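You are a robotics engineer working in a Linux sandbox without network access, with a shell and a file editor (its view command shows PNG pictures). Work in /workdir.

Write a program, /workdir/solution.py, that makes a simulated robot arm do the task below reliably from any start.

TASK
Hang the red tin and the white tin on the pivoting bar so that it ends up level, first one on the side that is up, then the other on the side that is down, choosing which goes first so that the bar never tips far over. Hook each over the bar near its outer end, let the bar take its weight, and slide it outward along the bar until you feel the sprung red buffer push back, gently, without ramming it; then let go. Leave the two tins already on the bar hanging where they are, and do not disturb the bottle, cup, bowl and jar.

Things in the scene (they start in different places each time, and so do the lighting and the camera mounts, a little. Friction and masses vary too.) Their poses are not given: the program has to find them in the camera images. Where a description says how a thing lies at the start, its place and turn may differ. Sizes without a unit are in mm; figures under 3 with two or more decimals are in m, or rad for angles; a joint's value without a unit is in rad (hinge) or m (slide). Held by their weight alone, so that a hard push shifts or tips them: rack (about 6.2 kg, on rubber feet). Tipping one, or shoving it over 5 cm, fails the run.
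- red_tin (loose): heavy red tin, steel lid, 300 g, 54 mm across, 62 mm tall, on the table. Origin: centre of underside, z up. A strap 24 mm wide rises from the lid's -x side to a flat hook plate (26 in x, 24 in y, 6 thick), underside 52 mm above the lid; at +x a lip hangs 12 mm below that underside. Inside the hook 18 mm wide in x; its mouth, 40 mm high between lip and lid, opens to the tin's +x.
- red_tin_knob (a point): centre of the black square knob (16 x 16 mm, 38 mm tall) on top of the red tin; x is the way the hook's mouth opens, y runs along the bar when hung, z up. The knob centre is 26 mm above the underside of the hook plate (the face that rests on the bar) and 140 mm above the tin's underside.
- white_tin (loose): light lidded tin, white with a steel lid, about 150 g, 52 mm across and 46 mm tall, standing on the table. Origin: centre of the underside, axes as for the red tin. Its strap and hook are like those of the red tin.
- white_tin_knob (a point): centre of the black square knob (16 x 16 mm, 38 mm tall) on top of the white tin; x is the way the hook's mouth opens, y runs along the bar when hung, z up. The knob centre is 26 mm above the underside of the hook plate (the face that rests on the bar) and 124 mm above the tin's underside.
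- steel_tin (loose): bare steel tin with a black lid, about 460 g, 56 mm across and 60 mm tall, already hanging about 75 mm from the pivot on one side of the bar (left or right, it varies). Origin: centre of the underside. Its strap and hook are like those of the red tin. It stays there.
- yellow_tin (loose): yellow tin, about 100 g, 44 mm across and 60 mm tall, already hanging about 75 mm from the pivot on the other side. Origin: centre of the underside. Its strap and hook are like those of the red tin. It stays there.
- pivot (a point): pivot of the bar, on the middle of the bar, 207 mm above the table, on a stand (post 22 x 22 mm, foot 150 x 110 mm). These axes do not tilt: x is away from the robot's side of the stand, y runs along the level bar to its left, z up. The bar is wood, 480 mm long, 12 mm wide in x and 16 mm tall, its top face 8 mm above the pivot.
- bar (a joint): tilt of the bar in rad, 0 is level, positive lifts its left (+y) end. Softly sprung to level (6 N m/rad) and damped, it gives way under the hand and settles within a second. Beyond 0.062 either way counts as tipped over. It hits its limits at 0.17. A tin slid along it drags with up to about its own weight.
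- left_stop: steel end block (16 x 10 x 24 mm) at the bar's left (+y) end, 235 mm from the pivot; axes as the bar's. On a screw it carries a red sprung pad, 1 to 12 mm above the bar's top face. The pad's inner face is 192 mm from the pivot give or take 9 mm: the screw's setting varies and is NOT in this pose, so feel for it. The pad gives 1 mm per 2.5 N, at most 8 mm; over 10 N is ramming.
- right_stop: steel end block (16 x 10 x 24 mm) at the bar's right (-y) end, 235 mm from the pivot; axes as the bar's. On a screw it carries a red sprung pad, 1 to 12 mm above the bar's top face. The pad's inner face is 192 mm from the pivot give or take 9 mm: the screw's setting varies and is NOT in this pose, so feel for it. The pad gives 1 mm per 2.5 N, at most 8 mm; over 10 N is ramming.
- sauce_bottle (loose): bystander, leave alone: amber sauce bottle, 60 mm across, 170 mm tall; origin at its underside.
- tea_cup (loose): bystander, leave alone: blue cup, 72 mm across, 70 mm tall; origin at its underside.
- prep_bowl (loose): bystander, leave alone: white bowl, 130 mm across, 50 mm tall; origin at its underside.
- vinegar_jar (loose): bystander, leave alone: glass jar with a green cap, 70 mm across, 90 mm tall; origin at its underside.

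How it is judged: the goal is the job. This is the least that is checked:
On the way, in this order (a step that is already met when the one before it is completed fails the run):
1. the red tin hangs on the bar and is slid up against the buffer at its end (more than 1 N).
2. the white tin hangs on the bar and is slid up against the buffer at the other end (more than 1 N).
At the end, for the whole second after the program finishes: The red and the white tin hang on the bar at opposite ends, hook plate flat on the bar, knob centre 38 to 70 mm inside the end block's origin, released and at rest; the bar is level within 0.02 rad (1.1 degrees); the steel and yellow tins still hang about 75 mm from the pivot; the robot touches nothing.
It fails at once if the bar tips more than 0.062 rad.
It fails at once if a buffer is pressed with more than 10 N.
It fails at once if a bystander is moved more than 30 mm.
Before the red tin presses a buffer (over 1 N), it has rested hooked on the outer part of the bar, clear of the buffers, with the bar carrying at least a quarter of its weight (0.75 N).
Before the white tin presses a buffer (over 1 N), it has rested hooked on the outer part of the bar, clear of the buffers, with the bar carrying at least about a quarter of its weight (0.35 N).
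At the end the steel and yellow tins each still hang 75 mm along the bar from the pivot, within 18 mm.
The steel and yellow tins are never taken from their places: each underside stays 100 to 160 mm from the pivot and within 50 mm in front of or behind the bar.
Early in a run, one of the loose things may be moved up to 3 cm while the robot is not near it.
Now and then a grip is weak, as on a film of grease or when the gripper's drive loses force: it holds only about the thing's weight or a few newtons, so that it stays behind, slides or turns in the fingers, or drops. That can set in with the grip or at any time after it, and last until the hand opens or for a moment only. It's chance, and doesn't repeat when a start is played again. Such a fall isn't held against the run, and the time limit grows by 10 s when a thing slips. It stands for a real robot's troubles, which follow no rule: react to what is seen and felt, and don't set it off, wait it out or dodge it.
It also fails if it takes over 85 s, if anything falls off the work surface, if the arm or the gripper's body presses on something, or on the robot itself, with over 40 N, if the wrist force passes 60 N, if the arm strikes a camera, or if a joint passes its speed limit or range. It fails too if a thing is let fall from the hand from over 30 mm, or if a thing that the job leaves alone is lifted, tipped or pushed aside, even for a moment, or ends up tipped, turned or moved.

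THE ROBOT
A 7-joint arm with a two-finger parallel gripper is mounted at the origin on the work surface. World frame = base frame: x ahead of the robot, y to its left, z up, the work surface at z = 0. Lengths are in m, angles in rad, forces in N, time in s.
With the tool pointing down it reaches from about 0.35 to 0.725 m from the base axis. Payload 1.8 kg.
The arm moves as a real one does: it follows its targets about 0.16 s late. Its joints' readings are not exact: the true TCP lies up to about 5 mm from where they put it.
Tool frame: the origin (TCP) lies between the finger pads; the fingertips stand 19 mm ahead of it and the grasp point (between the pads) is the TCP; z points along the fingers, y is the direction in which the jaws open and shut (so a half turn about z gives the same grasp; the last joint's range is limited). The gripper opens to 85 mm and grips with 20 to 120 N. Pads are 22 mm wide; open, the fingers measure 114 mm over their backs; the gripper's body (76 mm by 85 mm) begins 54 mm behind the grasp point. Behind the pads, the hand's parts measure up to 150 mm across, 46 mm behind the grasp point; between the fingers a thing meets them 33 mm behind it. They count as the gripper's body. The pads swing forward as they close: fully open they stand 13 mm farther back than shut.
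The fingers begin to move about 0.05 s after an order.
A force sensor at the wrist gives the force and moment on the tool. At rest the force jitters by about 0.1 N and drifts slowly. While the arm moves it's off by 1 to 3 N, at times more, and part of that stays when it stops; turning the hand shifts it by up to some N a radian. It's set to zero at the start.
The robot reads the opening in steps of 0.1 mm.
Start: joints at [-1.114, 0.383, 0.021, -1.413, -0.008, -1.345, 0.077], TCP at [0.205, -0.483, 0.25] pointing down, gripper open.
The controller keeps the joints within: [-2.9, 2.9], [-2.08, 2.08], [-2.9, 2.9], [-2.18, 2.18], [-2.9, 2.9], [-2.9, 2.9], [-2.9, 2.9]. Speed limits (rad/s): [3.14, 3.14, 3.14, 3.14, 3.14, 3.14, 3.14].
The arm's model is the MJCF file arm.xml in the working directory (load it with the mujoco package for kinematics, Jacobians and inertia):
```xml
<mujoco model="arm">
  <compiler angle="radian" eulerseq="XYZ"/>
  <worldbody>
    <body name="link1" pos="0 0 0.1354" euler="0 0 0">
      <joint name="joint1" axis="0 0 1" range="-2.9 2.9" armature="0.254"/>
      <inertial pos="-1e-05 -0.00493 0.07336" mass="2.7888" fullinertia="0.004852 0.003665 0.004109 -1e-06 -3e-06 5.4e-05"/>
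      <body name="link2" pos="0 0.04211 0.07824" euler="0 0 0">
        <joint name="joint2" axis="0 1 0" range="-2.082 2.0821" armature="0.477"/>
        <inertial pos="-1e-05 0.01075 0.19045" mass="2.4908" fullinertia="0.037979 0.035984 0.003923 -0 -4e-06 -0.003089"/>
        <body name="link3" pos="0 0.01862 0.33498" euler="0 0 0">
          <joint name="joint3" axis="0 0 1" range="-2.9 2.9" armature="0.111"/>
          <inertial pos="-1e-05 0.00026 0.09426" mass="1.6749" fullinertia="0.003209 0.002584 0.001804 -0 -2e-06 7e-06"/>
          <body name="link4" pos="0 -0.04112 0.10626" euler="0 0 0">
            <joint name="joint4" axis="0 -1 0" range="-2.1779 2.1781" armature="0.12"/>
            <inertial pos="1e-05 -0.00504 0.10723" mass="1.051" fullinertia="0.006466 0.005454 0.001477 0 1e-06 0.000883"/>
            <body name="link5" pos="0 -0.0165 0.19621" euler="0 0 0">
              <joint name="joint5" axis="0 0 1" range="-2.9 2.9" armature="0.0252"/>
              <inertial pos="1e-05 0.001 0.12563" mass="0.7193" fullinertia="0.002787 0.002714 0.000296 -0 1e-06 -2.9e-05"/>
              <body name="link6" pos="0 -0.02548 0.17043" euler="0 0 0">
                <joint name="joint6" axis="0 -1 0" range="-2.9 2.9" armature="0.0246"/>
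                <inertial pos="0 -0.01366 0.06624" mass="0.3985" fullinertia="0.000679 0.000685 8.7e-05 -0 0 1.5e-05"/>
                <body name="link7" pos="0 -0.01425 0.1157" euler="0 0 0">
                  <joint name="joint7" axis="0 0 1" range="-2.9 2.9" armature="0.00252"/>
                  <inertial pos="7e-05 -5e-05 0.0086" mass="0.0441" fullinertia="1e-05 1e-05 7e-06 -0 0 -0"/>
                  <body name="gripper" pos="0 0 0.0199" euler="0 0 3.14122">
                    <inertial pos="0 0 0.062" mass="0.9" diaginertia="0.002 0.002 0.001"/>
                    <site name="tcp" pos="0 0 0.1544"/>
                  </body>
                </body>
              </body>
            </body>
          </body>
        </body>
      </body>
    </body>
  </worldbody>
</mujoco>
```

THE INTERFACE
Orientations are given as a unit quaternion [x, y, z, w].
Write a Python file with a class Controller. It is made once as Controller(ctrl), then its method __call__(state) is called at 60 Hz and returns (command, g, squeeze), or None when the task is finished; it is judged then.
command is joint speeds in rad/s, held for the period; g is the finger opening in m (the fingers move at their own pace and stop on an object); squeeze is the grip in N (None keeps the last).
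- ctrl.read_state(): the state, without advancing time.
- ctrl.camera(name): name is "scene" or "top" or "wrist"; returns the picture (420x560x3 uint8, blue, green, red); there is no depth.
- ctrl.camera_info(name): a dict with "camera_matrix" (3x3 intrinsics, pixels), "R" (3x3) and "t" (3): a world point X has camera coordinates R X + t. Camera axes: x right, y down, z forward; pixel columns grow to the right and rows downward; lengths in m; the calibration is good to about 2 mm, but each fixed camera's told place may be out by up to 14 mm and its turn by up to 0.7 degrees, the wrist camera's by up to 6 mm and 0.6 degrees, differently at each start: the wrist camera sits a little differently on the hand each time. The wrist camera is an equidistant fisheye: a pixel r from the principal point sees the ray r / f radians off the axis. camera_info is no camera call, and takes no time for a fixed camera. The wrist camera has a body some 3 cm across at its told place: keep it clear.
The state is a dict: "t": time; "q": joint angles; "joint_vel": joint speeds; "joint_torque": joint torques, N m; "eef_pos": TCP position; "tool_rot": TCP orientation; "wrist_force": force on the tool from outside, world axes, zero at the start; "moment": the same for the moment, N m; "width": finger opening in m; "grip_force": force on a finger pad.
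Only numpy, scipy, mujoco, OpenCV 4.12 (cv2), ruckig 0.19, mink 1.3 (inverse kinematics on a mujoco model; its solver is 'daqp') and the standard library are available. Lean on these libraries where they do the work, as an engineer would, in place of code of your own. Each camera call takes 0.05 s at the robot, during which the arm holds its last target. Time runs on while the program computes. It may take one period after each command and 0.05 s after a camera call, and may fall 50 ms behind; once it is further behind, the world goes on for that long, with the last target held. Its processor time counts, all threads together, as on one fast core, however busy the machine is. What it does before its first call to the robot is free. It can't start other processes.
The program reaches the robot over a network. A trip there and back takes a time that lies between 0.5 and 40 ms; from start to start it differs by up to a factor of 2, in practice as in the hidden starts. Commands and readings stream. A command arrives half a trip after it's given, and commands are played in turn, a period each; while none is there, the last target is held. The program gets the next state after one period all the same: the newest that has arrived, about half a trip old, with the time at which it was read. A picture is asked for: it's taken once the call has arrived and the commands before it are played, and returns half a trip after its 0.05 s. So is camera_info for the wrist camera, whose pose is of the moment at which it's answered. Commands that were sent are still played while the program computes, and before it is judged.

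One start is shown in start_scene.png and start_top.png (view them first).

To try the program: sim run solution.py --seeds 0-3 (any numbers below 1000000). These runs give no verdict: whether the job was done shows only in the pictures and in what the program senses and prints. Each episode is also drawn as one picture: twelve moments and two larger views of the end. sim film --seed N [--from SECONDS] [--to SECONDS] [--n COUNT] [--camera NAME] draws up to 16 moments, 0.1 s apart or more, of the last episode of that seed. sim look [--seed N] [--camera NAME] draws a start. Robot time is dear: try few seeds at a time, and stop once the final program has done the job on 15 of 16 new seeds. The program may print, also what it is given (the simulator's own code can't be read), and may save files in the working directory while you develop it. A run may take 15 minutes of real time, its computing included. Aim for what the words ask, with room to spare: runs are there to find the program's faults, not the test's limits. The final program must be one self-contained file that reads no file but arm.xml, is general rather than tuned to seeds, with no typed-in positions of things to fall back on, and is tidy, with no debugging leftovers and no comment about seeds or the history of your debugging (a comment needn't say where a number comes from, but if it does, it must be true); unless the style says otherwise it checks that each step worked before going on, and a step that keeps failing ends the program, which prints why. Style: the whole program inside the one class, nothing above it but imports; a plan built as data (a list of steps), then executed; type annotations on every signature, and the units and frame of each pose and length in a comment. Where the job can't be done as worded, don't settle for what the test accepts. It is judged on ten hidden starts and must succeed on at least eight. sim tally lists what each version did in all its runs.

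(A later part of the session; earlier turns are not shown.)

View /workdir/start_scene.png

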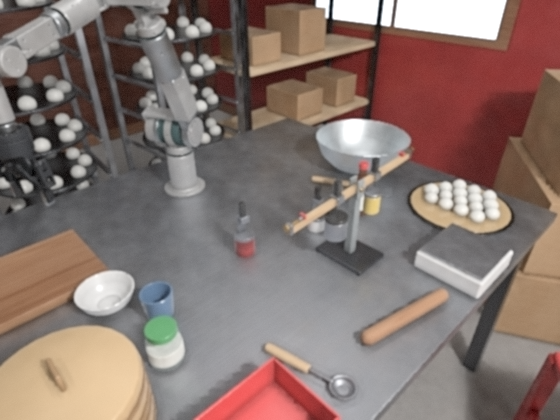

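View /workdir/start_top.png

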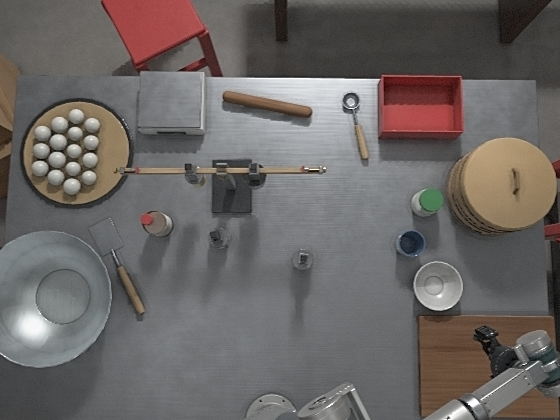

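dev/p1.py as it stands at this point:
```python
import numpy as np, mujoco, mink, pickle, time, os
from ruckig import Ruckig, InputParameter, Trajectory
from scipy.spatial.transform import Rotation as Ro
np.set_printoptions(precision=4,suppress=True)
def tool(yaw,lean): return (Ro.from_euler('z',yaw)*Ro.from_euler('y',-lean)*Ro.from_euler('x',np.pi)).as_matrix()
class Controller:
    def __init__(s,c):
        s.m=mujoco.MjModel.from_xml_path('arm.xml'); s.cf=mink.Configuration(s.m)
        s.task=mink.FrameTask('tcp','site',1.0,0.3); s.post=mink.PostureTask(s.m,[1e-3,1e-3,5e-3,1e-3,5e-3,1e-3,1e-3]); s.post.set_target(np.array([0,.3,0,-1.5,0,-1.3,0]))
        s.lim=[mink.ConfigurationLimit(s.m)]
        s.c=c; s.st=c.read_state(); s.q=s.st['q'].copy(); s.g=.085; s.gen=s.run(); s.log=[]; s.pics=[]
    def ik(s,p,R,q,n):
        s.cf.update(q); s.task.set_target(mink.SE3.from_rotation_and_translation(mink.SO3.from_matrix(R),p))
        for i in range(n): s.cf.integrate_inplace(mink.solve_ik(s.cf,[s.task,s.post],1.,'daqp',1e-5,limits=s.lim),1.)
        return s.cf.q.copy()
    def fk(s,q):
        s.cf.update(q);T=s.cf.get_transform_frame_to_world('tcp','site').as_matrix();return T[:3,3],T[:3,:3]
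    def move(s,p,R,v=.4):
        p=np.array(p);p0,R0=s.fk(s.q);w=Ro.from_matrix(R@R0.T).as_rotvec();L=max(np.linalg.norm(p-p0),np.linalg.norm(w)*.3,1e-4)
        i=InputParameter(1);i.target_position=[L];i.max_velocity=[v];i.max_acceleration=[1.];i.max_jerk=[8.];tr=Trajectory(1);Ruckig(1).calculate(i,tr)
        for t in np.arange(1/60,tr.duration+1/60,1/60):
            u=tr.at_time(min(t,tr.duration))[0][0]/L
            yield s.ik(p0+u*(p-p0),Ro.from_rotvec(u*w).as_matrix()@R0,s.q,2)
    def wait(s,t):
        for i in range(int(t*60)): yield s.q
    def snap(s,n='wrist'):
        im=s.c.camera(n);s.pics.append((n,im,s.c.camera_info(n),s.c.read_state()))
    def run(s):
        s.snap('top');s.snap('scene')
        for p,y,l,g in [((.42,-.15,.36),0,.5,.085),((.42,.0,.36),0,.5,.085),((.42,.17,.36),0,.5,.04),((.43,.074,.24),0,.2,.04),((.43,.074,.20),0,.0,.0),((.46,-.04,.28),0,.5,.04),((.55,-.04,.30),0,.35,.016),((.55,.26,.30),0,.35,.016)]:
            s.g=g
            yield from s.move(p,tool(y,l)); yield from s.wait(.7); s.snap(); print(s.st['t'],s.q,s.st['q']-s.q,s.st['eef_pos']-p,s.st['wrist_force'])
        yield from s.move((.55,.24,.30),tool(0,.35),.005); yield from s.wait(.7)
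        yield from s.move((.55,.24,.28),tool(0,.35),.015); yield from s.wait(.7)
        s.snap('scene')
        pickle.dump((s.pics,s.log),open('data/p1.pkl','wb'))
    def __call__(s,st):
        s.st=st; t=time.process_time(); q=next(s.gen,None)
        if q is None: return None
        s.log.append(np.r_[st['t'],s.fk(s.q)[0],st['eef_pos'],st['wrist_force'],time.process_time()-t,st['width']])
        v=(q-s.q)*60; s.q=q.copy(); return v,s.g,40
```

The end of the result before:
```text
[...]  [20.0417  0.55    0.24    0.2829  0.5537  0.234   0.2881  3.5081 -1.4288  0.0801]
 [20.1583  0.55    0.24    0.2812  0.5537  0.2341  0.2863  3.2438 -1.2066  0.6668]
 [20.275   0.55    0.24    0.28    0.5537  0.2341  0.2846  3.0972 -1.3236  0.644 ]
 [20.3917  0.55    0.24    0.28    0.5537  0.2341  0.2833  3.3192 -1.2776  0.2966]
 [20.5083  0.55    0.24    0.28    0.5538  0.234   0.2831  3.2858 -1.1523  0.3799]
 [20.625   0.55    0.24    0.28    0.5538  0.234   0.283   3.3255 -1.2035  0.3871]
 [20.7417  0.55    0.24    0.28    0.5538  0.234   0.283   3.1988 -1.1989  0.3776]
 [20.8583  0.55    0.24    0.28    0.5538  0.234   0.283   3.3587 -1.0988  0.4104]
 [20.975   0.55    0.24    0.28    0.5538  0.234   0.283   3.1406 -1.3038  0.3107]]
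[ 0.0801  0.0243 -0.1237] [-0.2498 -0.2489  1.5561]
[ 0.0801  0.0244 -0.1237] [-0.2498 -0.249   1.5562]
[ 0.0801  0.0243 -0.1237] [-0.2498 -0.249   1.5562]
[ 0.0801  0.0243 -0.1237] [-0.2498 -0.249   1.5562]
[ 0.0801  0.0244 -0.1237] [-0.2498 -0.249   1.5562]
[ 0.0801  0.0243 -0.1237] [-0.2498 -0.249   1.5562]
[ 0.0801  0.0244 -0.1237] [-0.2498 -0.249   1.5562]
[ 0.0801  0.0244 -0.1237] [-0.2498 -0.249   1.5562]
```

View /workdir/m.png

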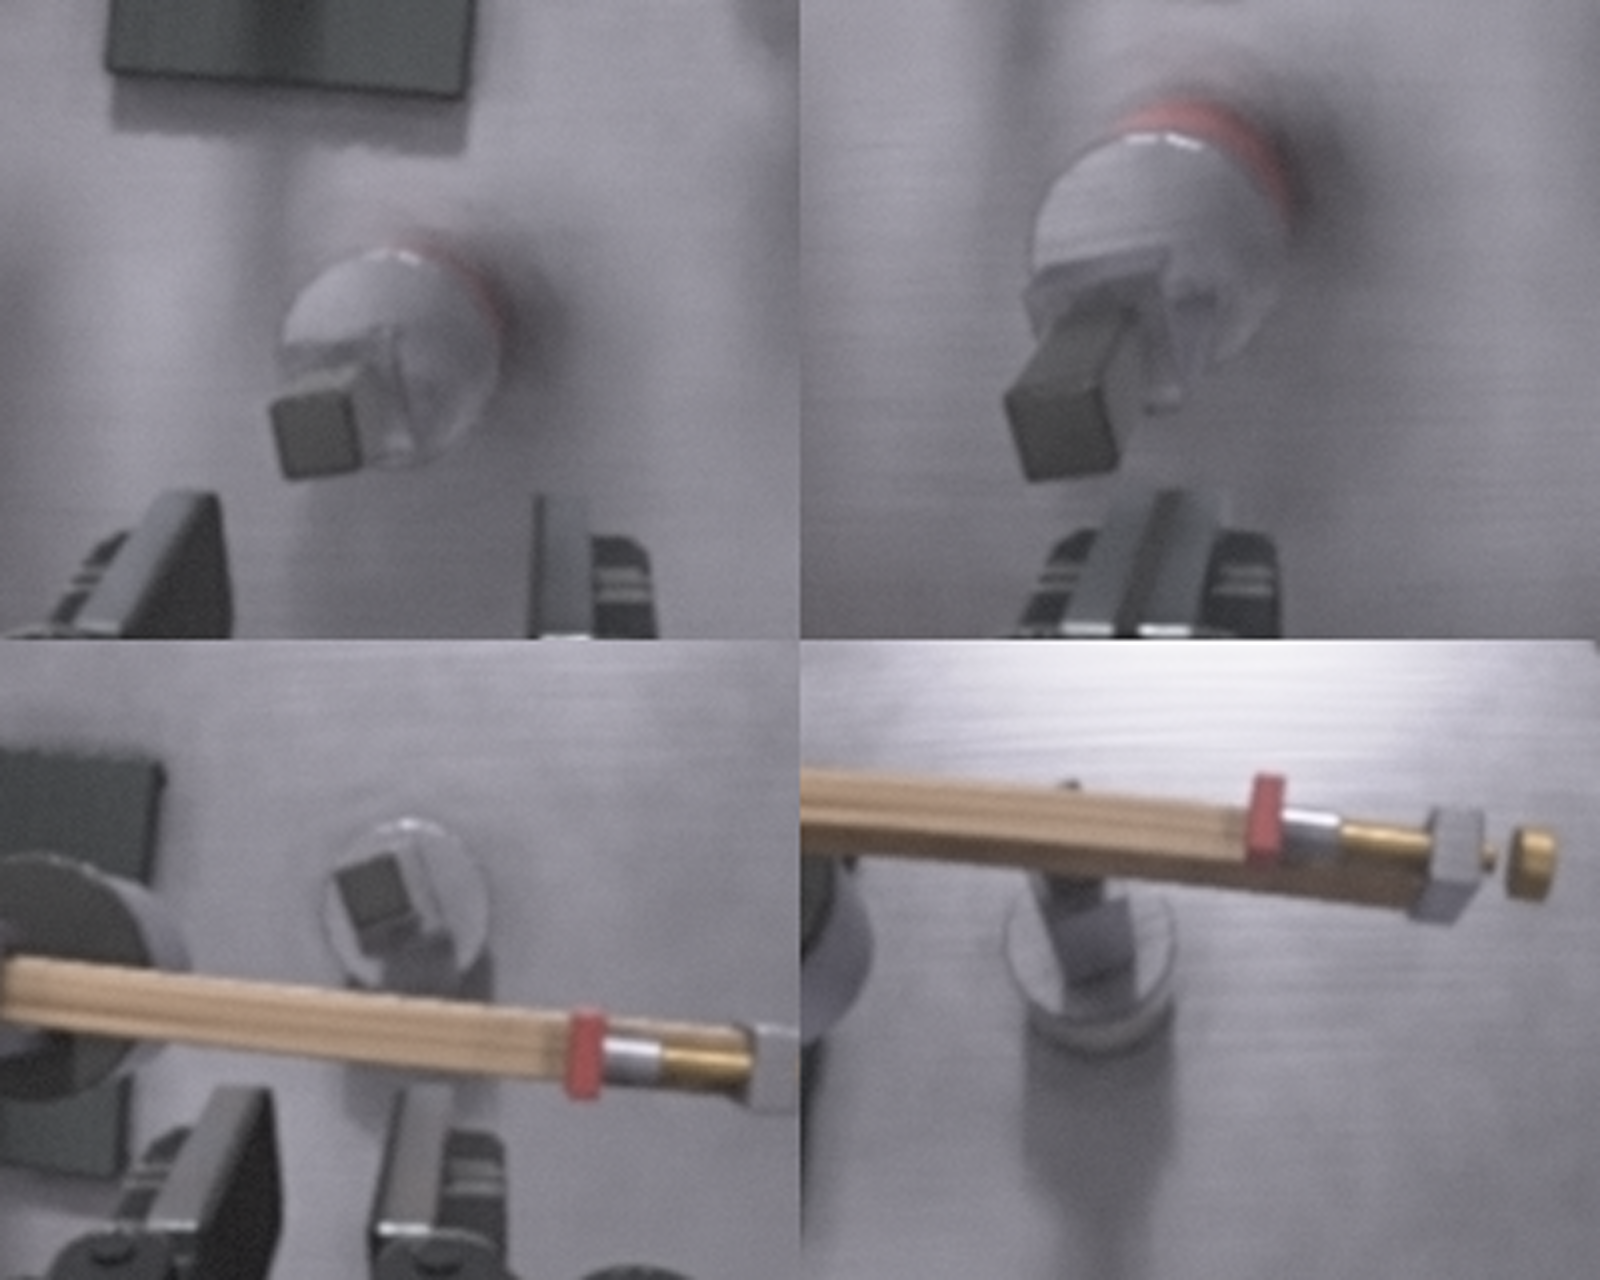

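```bash
cd /workdir; python - <<'E'
s=open('dev/p1.py').read()
a=s.index("    def run(s):");b=s.index("    def __call__")
s=s[:a]+'''    def run(s):
        s.snap('top');s.snap('scene')
        for y in (-.14,.04,.22):
            yield from s.move((.37,y,.36),tool(0,.5),.5); yield from s.wait(.45); s.snap()
        n=len([f for f in os.listdir('data') if f.startswith('sv')])
        import hashlib;h=hashlib.md5(s.pics[0][1].tobytes()).hexdigest()[:6];print(h)
        pickle.dump(s.pics,open(f'data/sv_{h}.pkl','wb'))
'''+s[b:]
open('dev/p2.py','w').write(s)
E
time sim run dev/p2.py --seeds 11,30,39,21,15,18,41,4 | grep -v peaks; ls data
```

```text
seed 11: ran (6.32 s)
  printed:
    3a7c80
seed 30: ran (6.31 s)
  printed:
    00f4d7
seed 39: ran (6.31 s)
  printed:
    9b70b1
seed 21: ran (6.31 s)
  printed:
    9eb427
seed 15: ran (6.31 s)
  printed:
    6a3f68
seed 18: ran (6.34 s)
  printed:
    753660
seed 41: ran (6.34 s)
  printed:
    4e5786
seed 4: ran (6.31 s)
  printed:
    b8ec8c
seed 4 drawn, picture: /workdir/pics/film_10_4.png
seed 11 drawn, picture: /workdir/pics/film_10_11.png
seed 15 drawn, picture: /workdir/pics/film_10_15.png
seed 18 drawn, picture: /workdir/pics/film_10_18.png
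seed 21 drawn, picture: /workdir/pics/film_10_21.png
seed 30 drawn, picture: /workdir/pics/film_10_30.png
seed 39 drawn, picture: /workdir/pics/film_10_39.png
seed 41 drawn, picture: /workdir/pics/film_10_41.png
8 run
p1.pkl
sv_00f4d7.pkl
sv_3a7c80.pkl
sv_4e5786.pkl
sv_6a3f68.pkl
sv_753660.pkl
sv_9b70b1.pkl
sv_9eb427.pkl
sv_b8ec8c.pkl

real	0m45.533s
user	0m0.043s
sys	0m0.008s
```

```bash
cd /workdir/data; mv sv_3a7c80.pkl s11.pkl; mv sv_00f4d7.pkl s30.pkl; mv sv_9b70b1.pkl s39.pkl; mv sv_9eb427.pkl s21.pkl; mv sv_6a3f68.pkl s15.pkl; mv sv_753660.pkl s18.pkl; mv sv_4e5786.pkl s41.pkl; mv sv_b8ec8c.pkl s4.pkl; cd ..; python -c "
import pickle,cv2,numpy as np
for j,S in enumerate([(11,30,39,21),(15,18,41,4)]):
  cv2.imwrite(f'm{j}.png',np.vstack([np.hstack([p[1] for p in pickle.load(open(f'data/s{s}.pkl','rb'))[2:]]) for s in S]))
"
```

View /workdir/m0.png

View /workdir/m1.png

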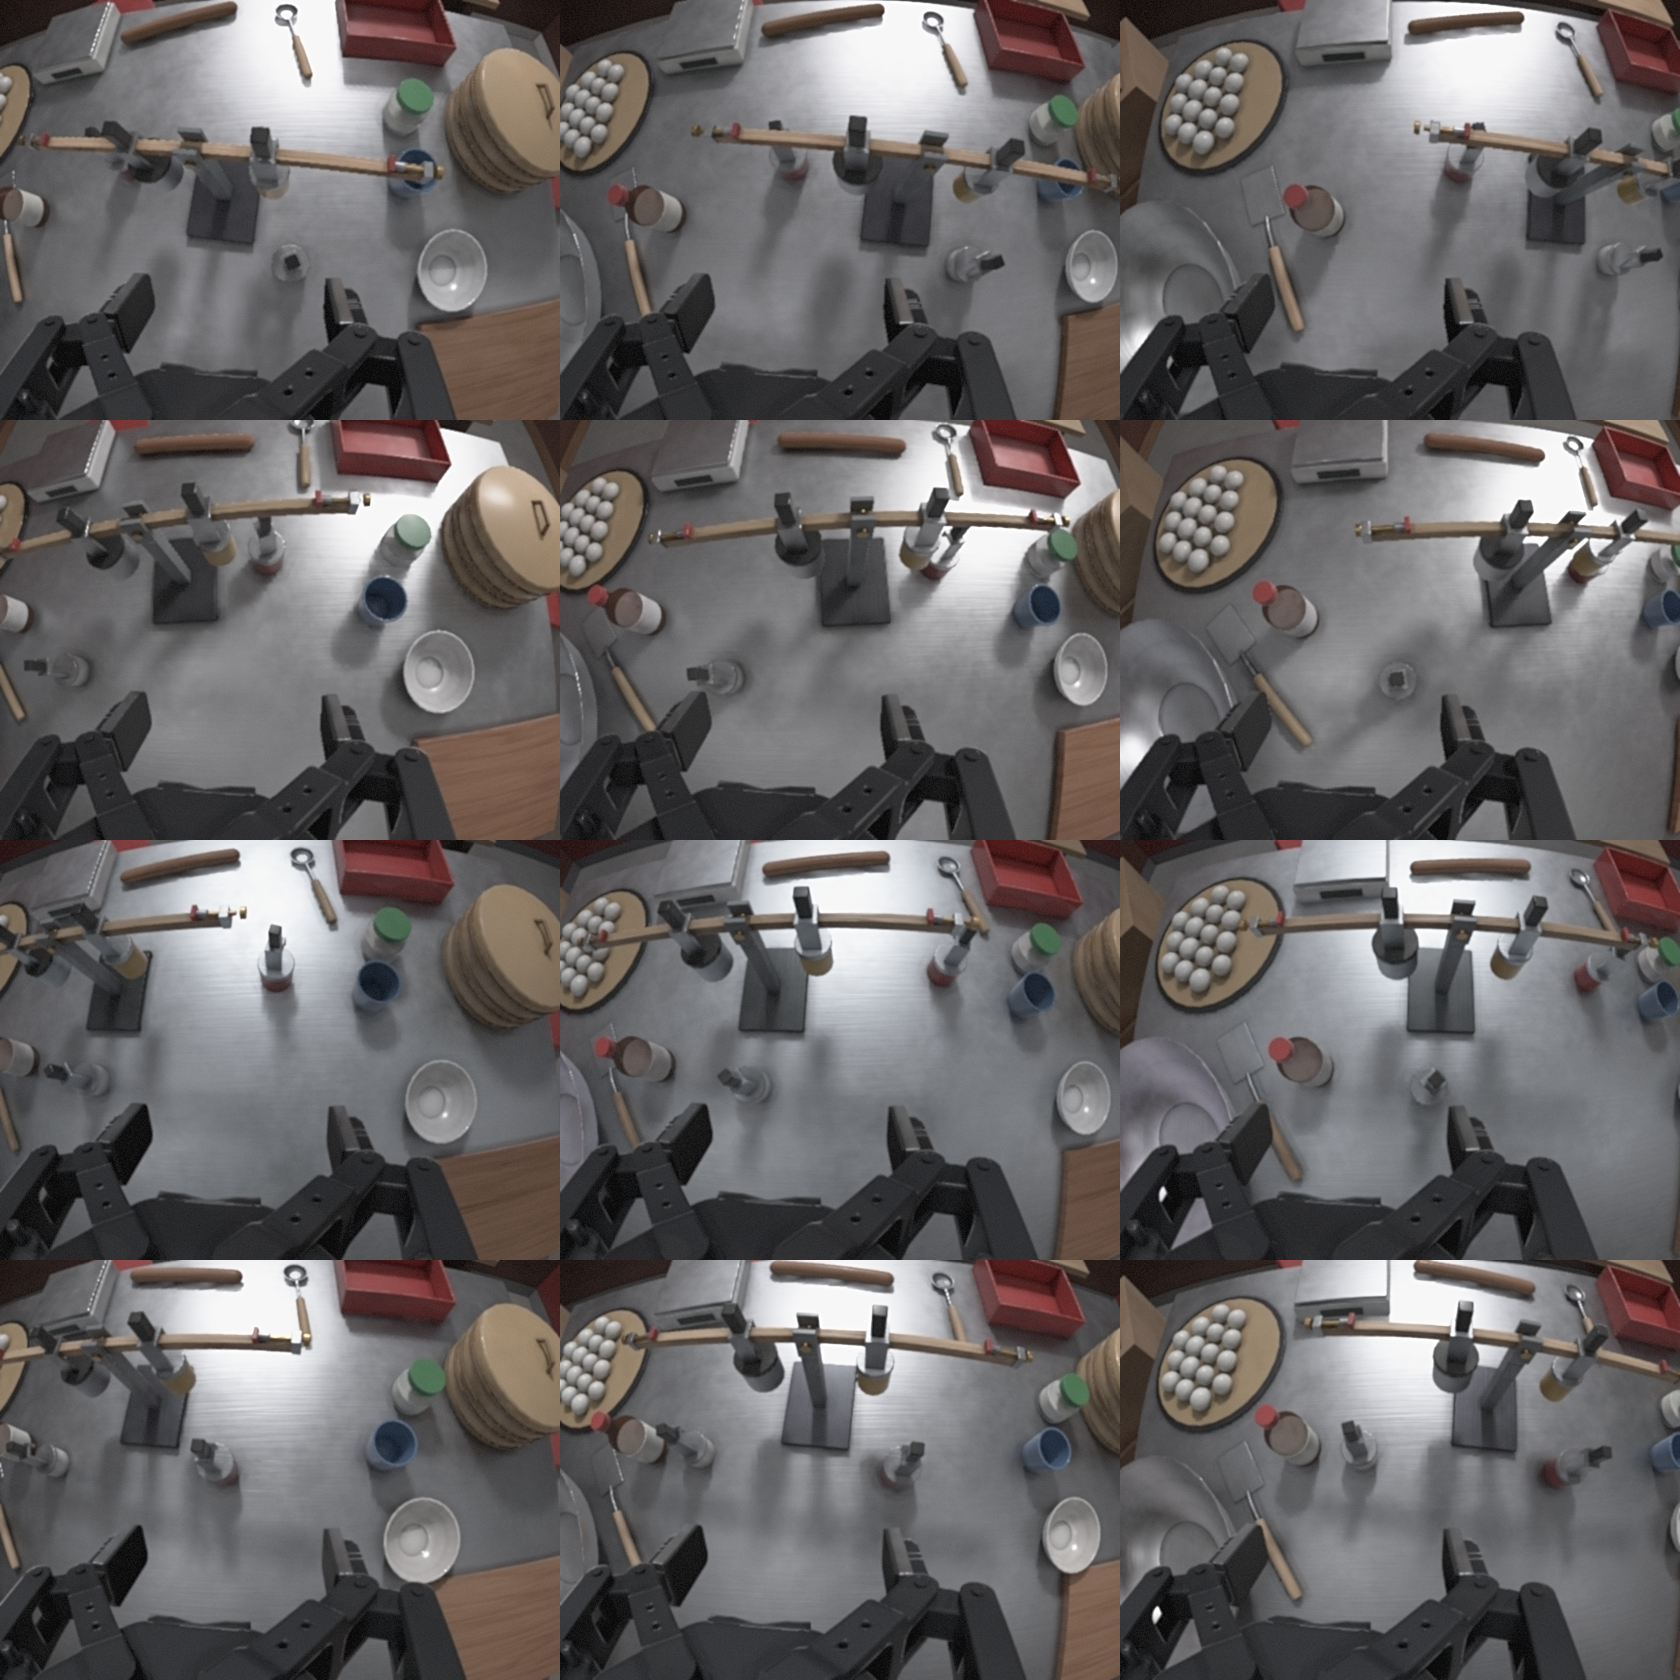

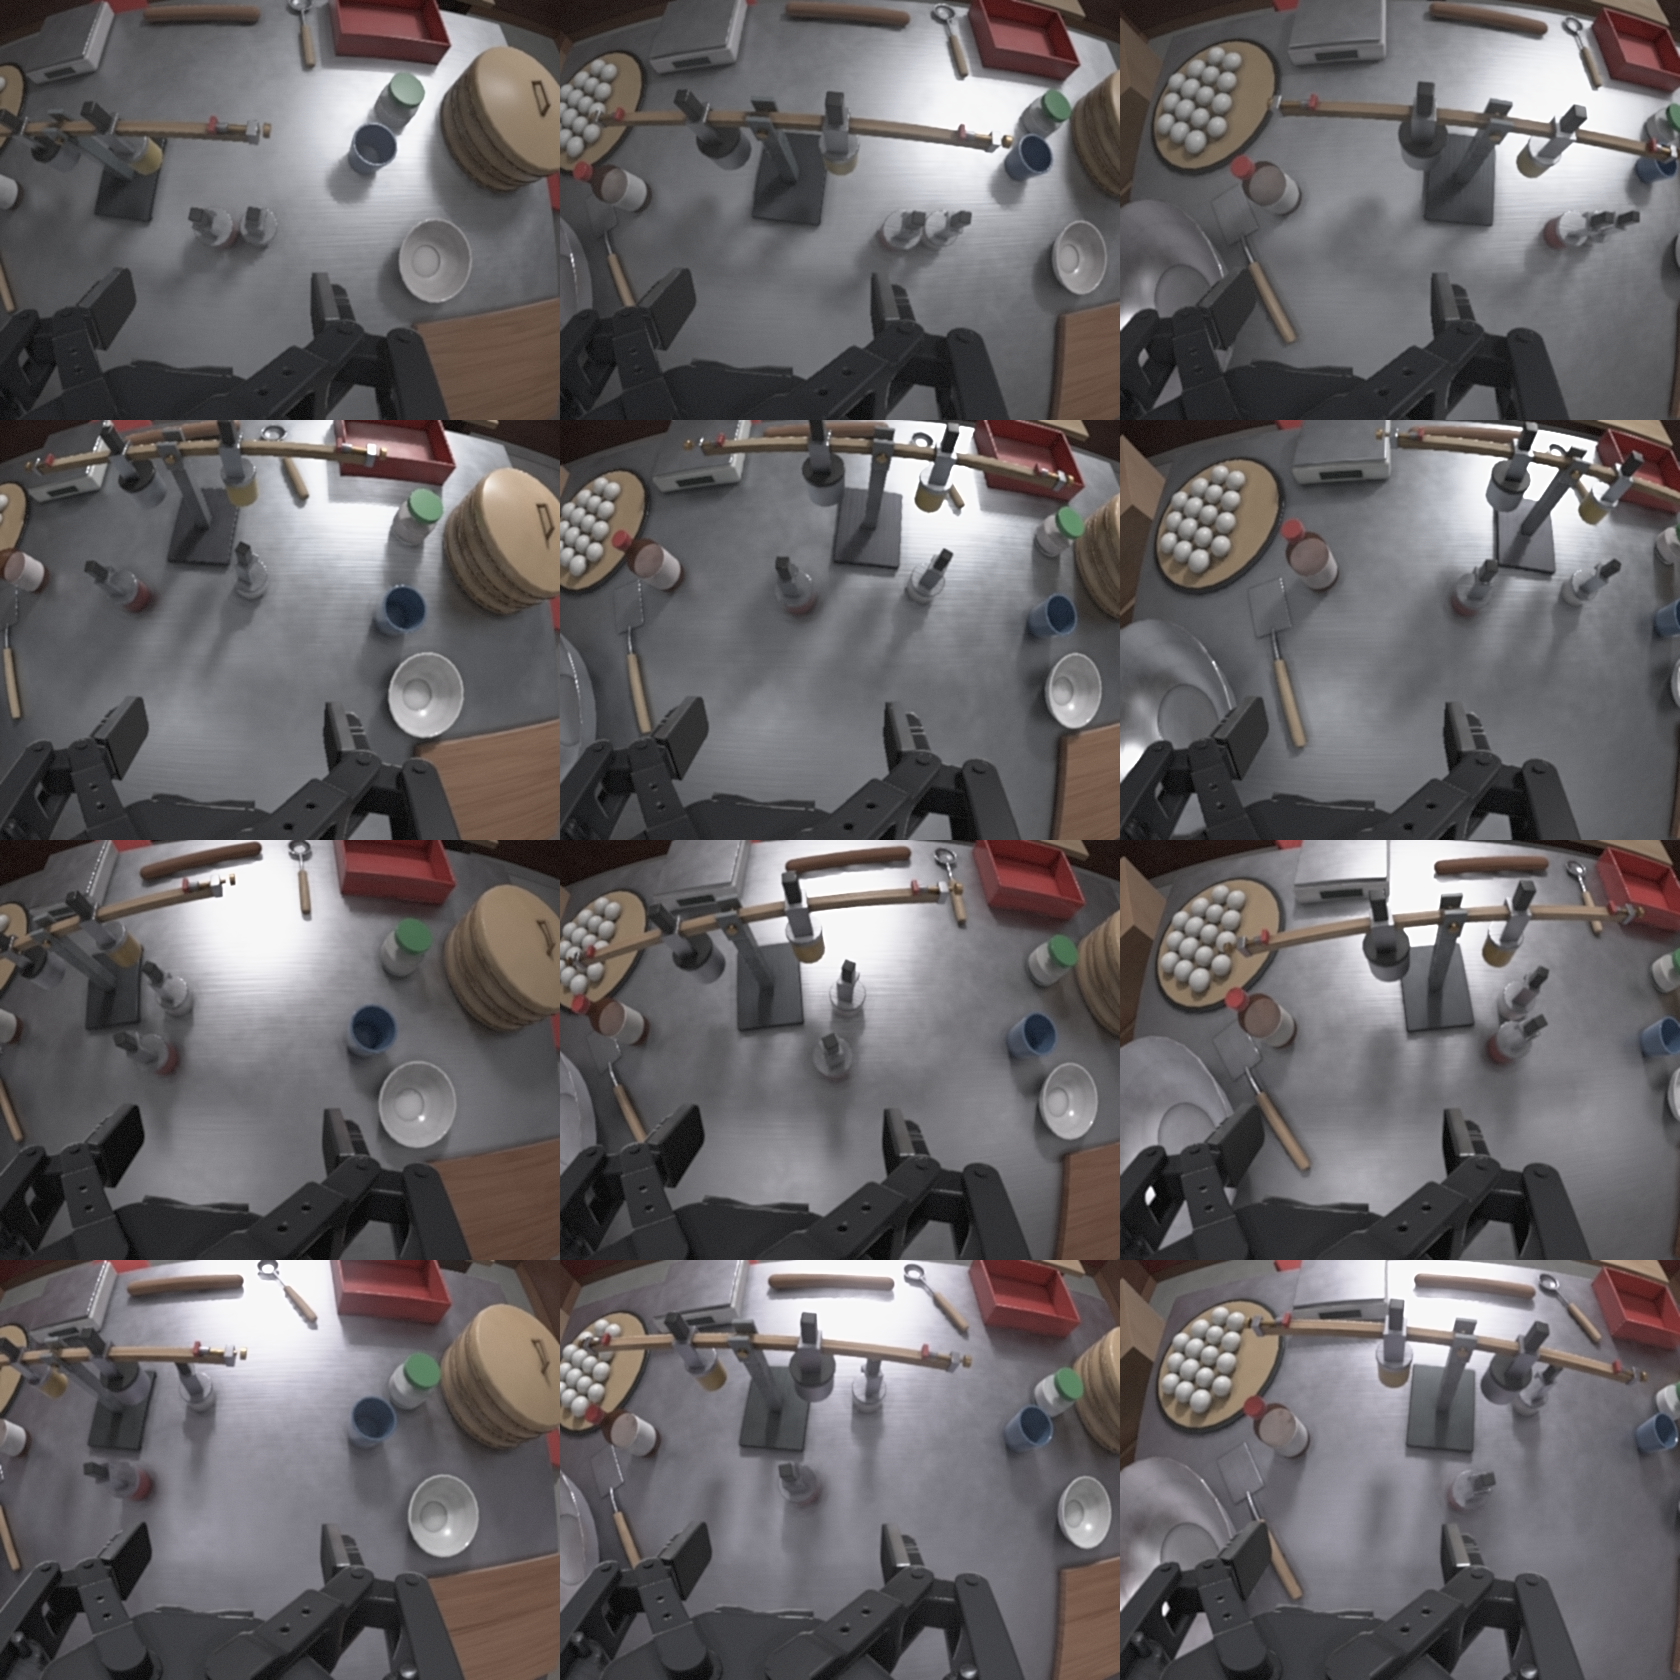

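```bash
cd /workdir; python -c "
import pickle,cv2,numpy as np
P,L=pickle.load(open('data/p1.pkl','rb'))
a=P[5][1][0:160,60:320];b=P[7][1][80:240,20:280];c=P[8][1][150:310,0:260];d=P[9][1][140:300,290:550]
e=pickle.load(open('data/s21.pkl','rb'))[3][1][250:370,90:390];f=pickle.load(open('data/s18.pkl','rb'))[3][1][250:370,90:390]
g=np.hstack([e,f]);g=(255*(g/255)**.6).astype('u1')
cv2.imwrite('m.png',np.vstack([cv2.resize(np.vstack([np.hstack([a,b]),np.hstack([c,d])]),(1800,1108),interpolation=cv2.INTER_CUBIC),cv2.resize(g,None,fx=3,fy=3,interpolation=cv2.INTER_CUBIC)]))
"
```

View /workdir/m.png

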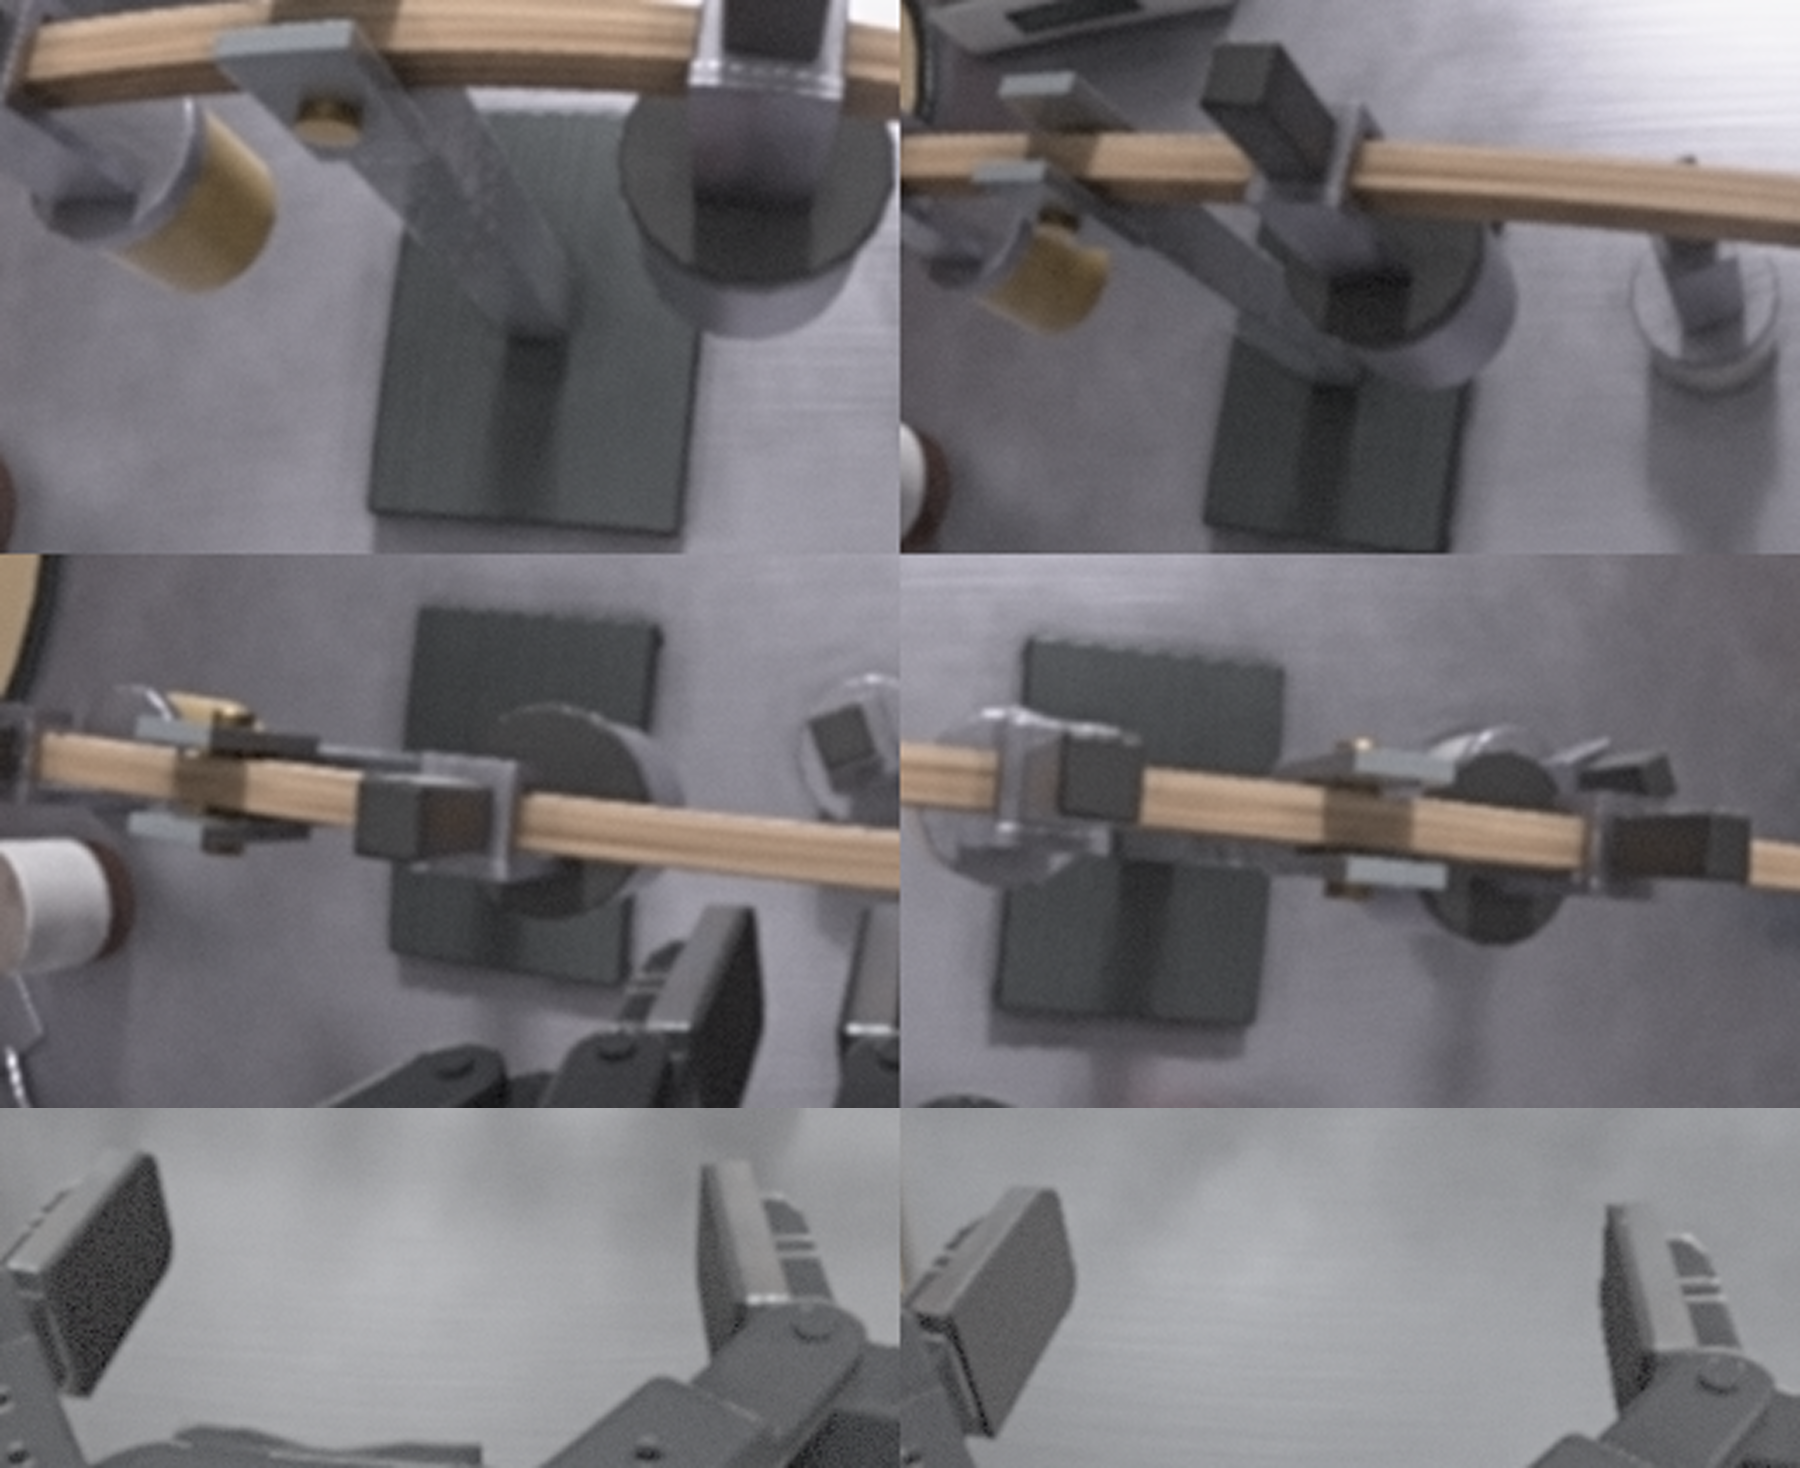

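```bash
cd /workdir; python - <<'E'
import mujoco,numpy as np,time
print(mujoco.__version__); print(mujoco.mj_multiRay.__doc__); print(mujoco.mj_geomDistance.__doc__)
m=mujoco.MjModel.from_xml_string('<mujoco><worldbody><body mocap="true"><geom type="box" size=".01 .01 .01"/></body><body mocap="true" pos=".03 .03 .03"><geom type="box" size=".01 .01 .01"/><geom type="cylinder" size=".01 .01"/></body></worldbody></mujoco>')
d=mujoco.MjData(m);mujoco.mj_kinematics(m,d)
for p in [(.03,.03,.03),(.03,0,0),(.015,0,0),(0,0,0)]:
  d.mocap_pos[1]=p;mujoco.mj_kinematics(m,d)
  t=time.time();r=[mujoco.mj_geomDistance(m,d,0,j,.05,None) for j in (1,2)*500];print(r[:2],(time.time()-t)*1000,'us')
E
sed -i 's/for y in (-.14,.04,.22):/for p,l in [((.36,-.14,.36),.5),((.36,.04,.36),.5),((.36,.22,.36),.5),((.58,.18,.34),.15),((.58,-.08,.34),.15)]:/; s/s.move((.37,y,.36),tool(0,.5),.5)/s.move(p,tool(0,l),.5)/' dev/p2.py
sim run dev/p2.py --seeds 11,30,15,18,4,27 | grep -v peaks > o.txt; cat o.txt | head -18; python - <<'E'
import re,os
for s,h in re.findall(r'seed (\d+): ran.*\n.*\n\s+(\w+)',open('o.txt').read()): os.rename(f'data/sv_{h}.pkl',f'data/s{s}.pkl')
E
```

```text
3.10.0
mj_multiRay(m: mujoco._structs.MjModel, d: mujoco._structs.MjData, pnt: typing.Annotated[numpy.typing.NDArray[numpy.float64], "[3, 1]"], vec: typing.Annotated[numpy.typing.NDArray[numpy.float64], "[m, 1]"], geomgroup: typing.Annotated[numpy.typing.NDArray[numpy.uint8], "[6, 1]"] | None, flg_static: bool, bodyexclude: typing.SupportsInt | typing.SupportsIndex, geomid: typing.Annotated[numpy.typing.NDArray[numpy.int32], "[m, 1]", "flags.writeable"], dist: typing.Annotated[numpy.typing.NDArray[numpy.float64], "[m, 1]", "flags.writeable"], normal: typing.Annotated[numpy.typing.NDArray[numpy.float64], "[m, 1]", "flags.writeable"] | None, nray: typing.SupportsInt | typing.SupportsIndex, cutoff: typing.SupportsFloat | typing.SupportsIndex) -> None

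Intersect multiple rays emanating from a single point, compute normals if given. Similar semantics to mj_ray, but vec, normal and dist are arrays. Geoms further than cutoff are ignored.

mj_geomDistance(m: mujoco._structs.MjModel, d: mujoco._structs.MjData, geom1: typing.SupportsInt | typing.SupportsIndex, geom2: typing.SupportsInt | typing.SupportsIndex, distmax: typing.SupportsFloat | typing.SupportsIndex, fromto: typing.Annotated[numpy.typing.NDArray[numpy.float64], "[m, n]", "flags.writeable", "flags.c_contiguous"] | None) -> float

Return smallest signed distance between two geoms and optionally segment from geom1 to geom2.

[0.017320508075688766, 0.02084021533119948] 0.4405975341796875 us
[0.009999999999999997, 0.010000000000008948] 0.6129741668701172 us
[-0.005000000000000001, -0.004999999999965245] 1.2919902801513672 us
[0.0, 0.0] 0.3514289855957031 us
seed 11: ran (9.57 s)
  printed:
    3a7c80
seed 30: ran (9.55 s)
  printed:
    00f4d7
seed 15: ran (9.56 s)
  printed:
    6a3f68
seed 18: ran (9.59 s)
  printed:
    753660
seed 4: ran (9.56 s)
  printed:
    b8ec8c
seed 27: ran (9.56 s)
  printed:
    60e029
```

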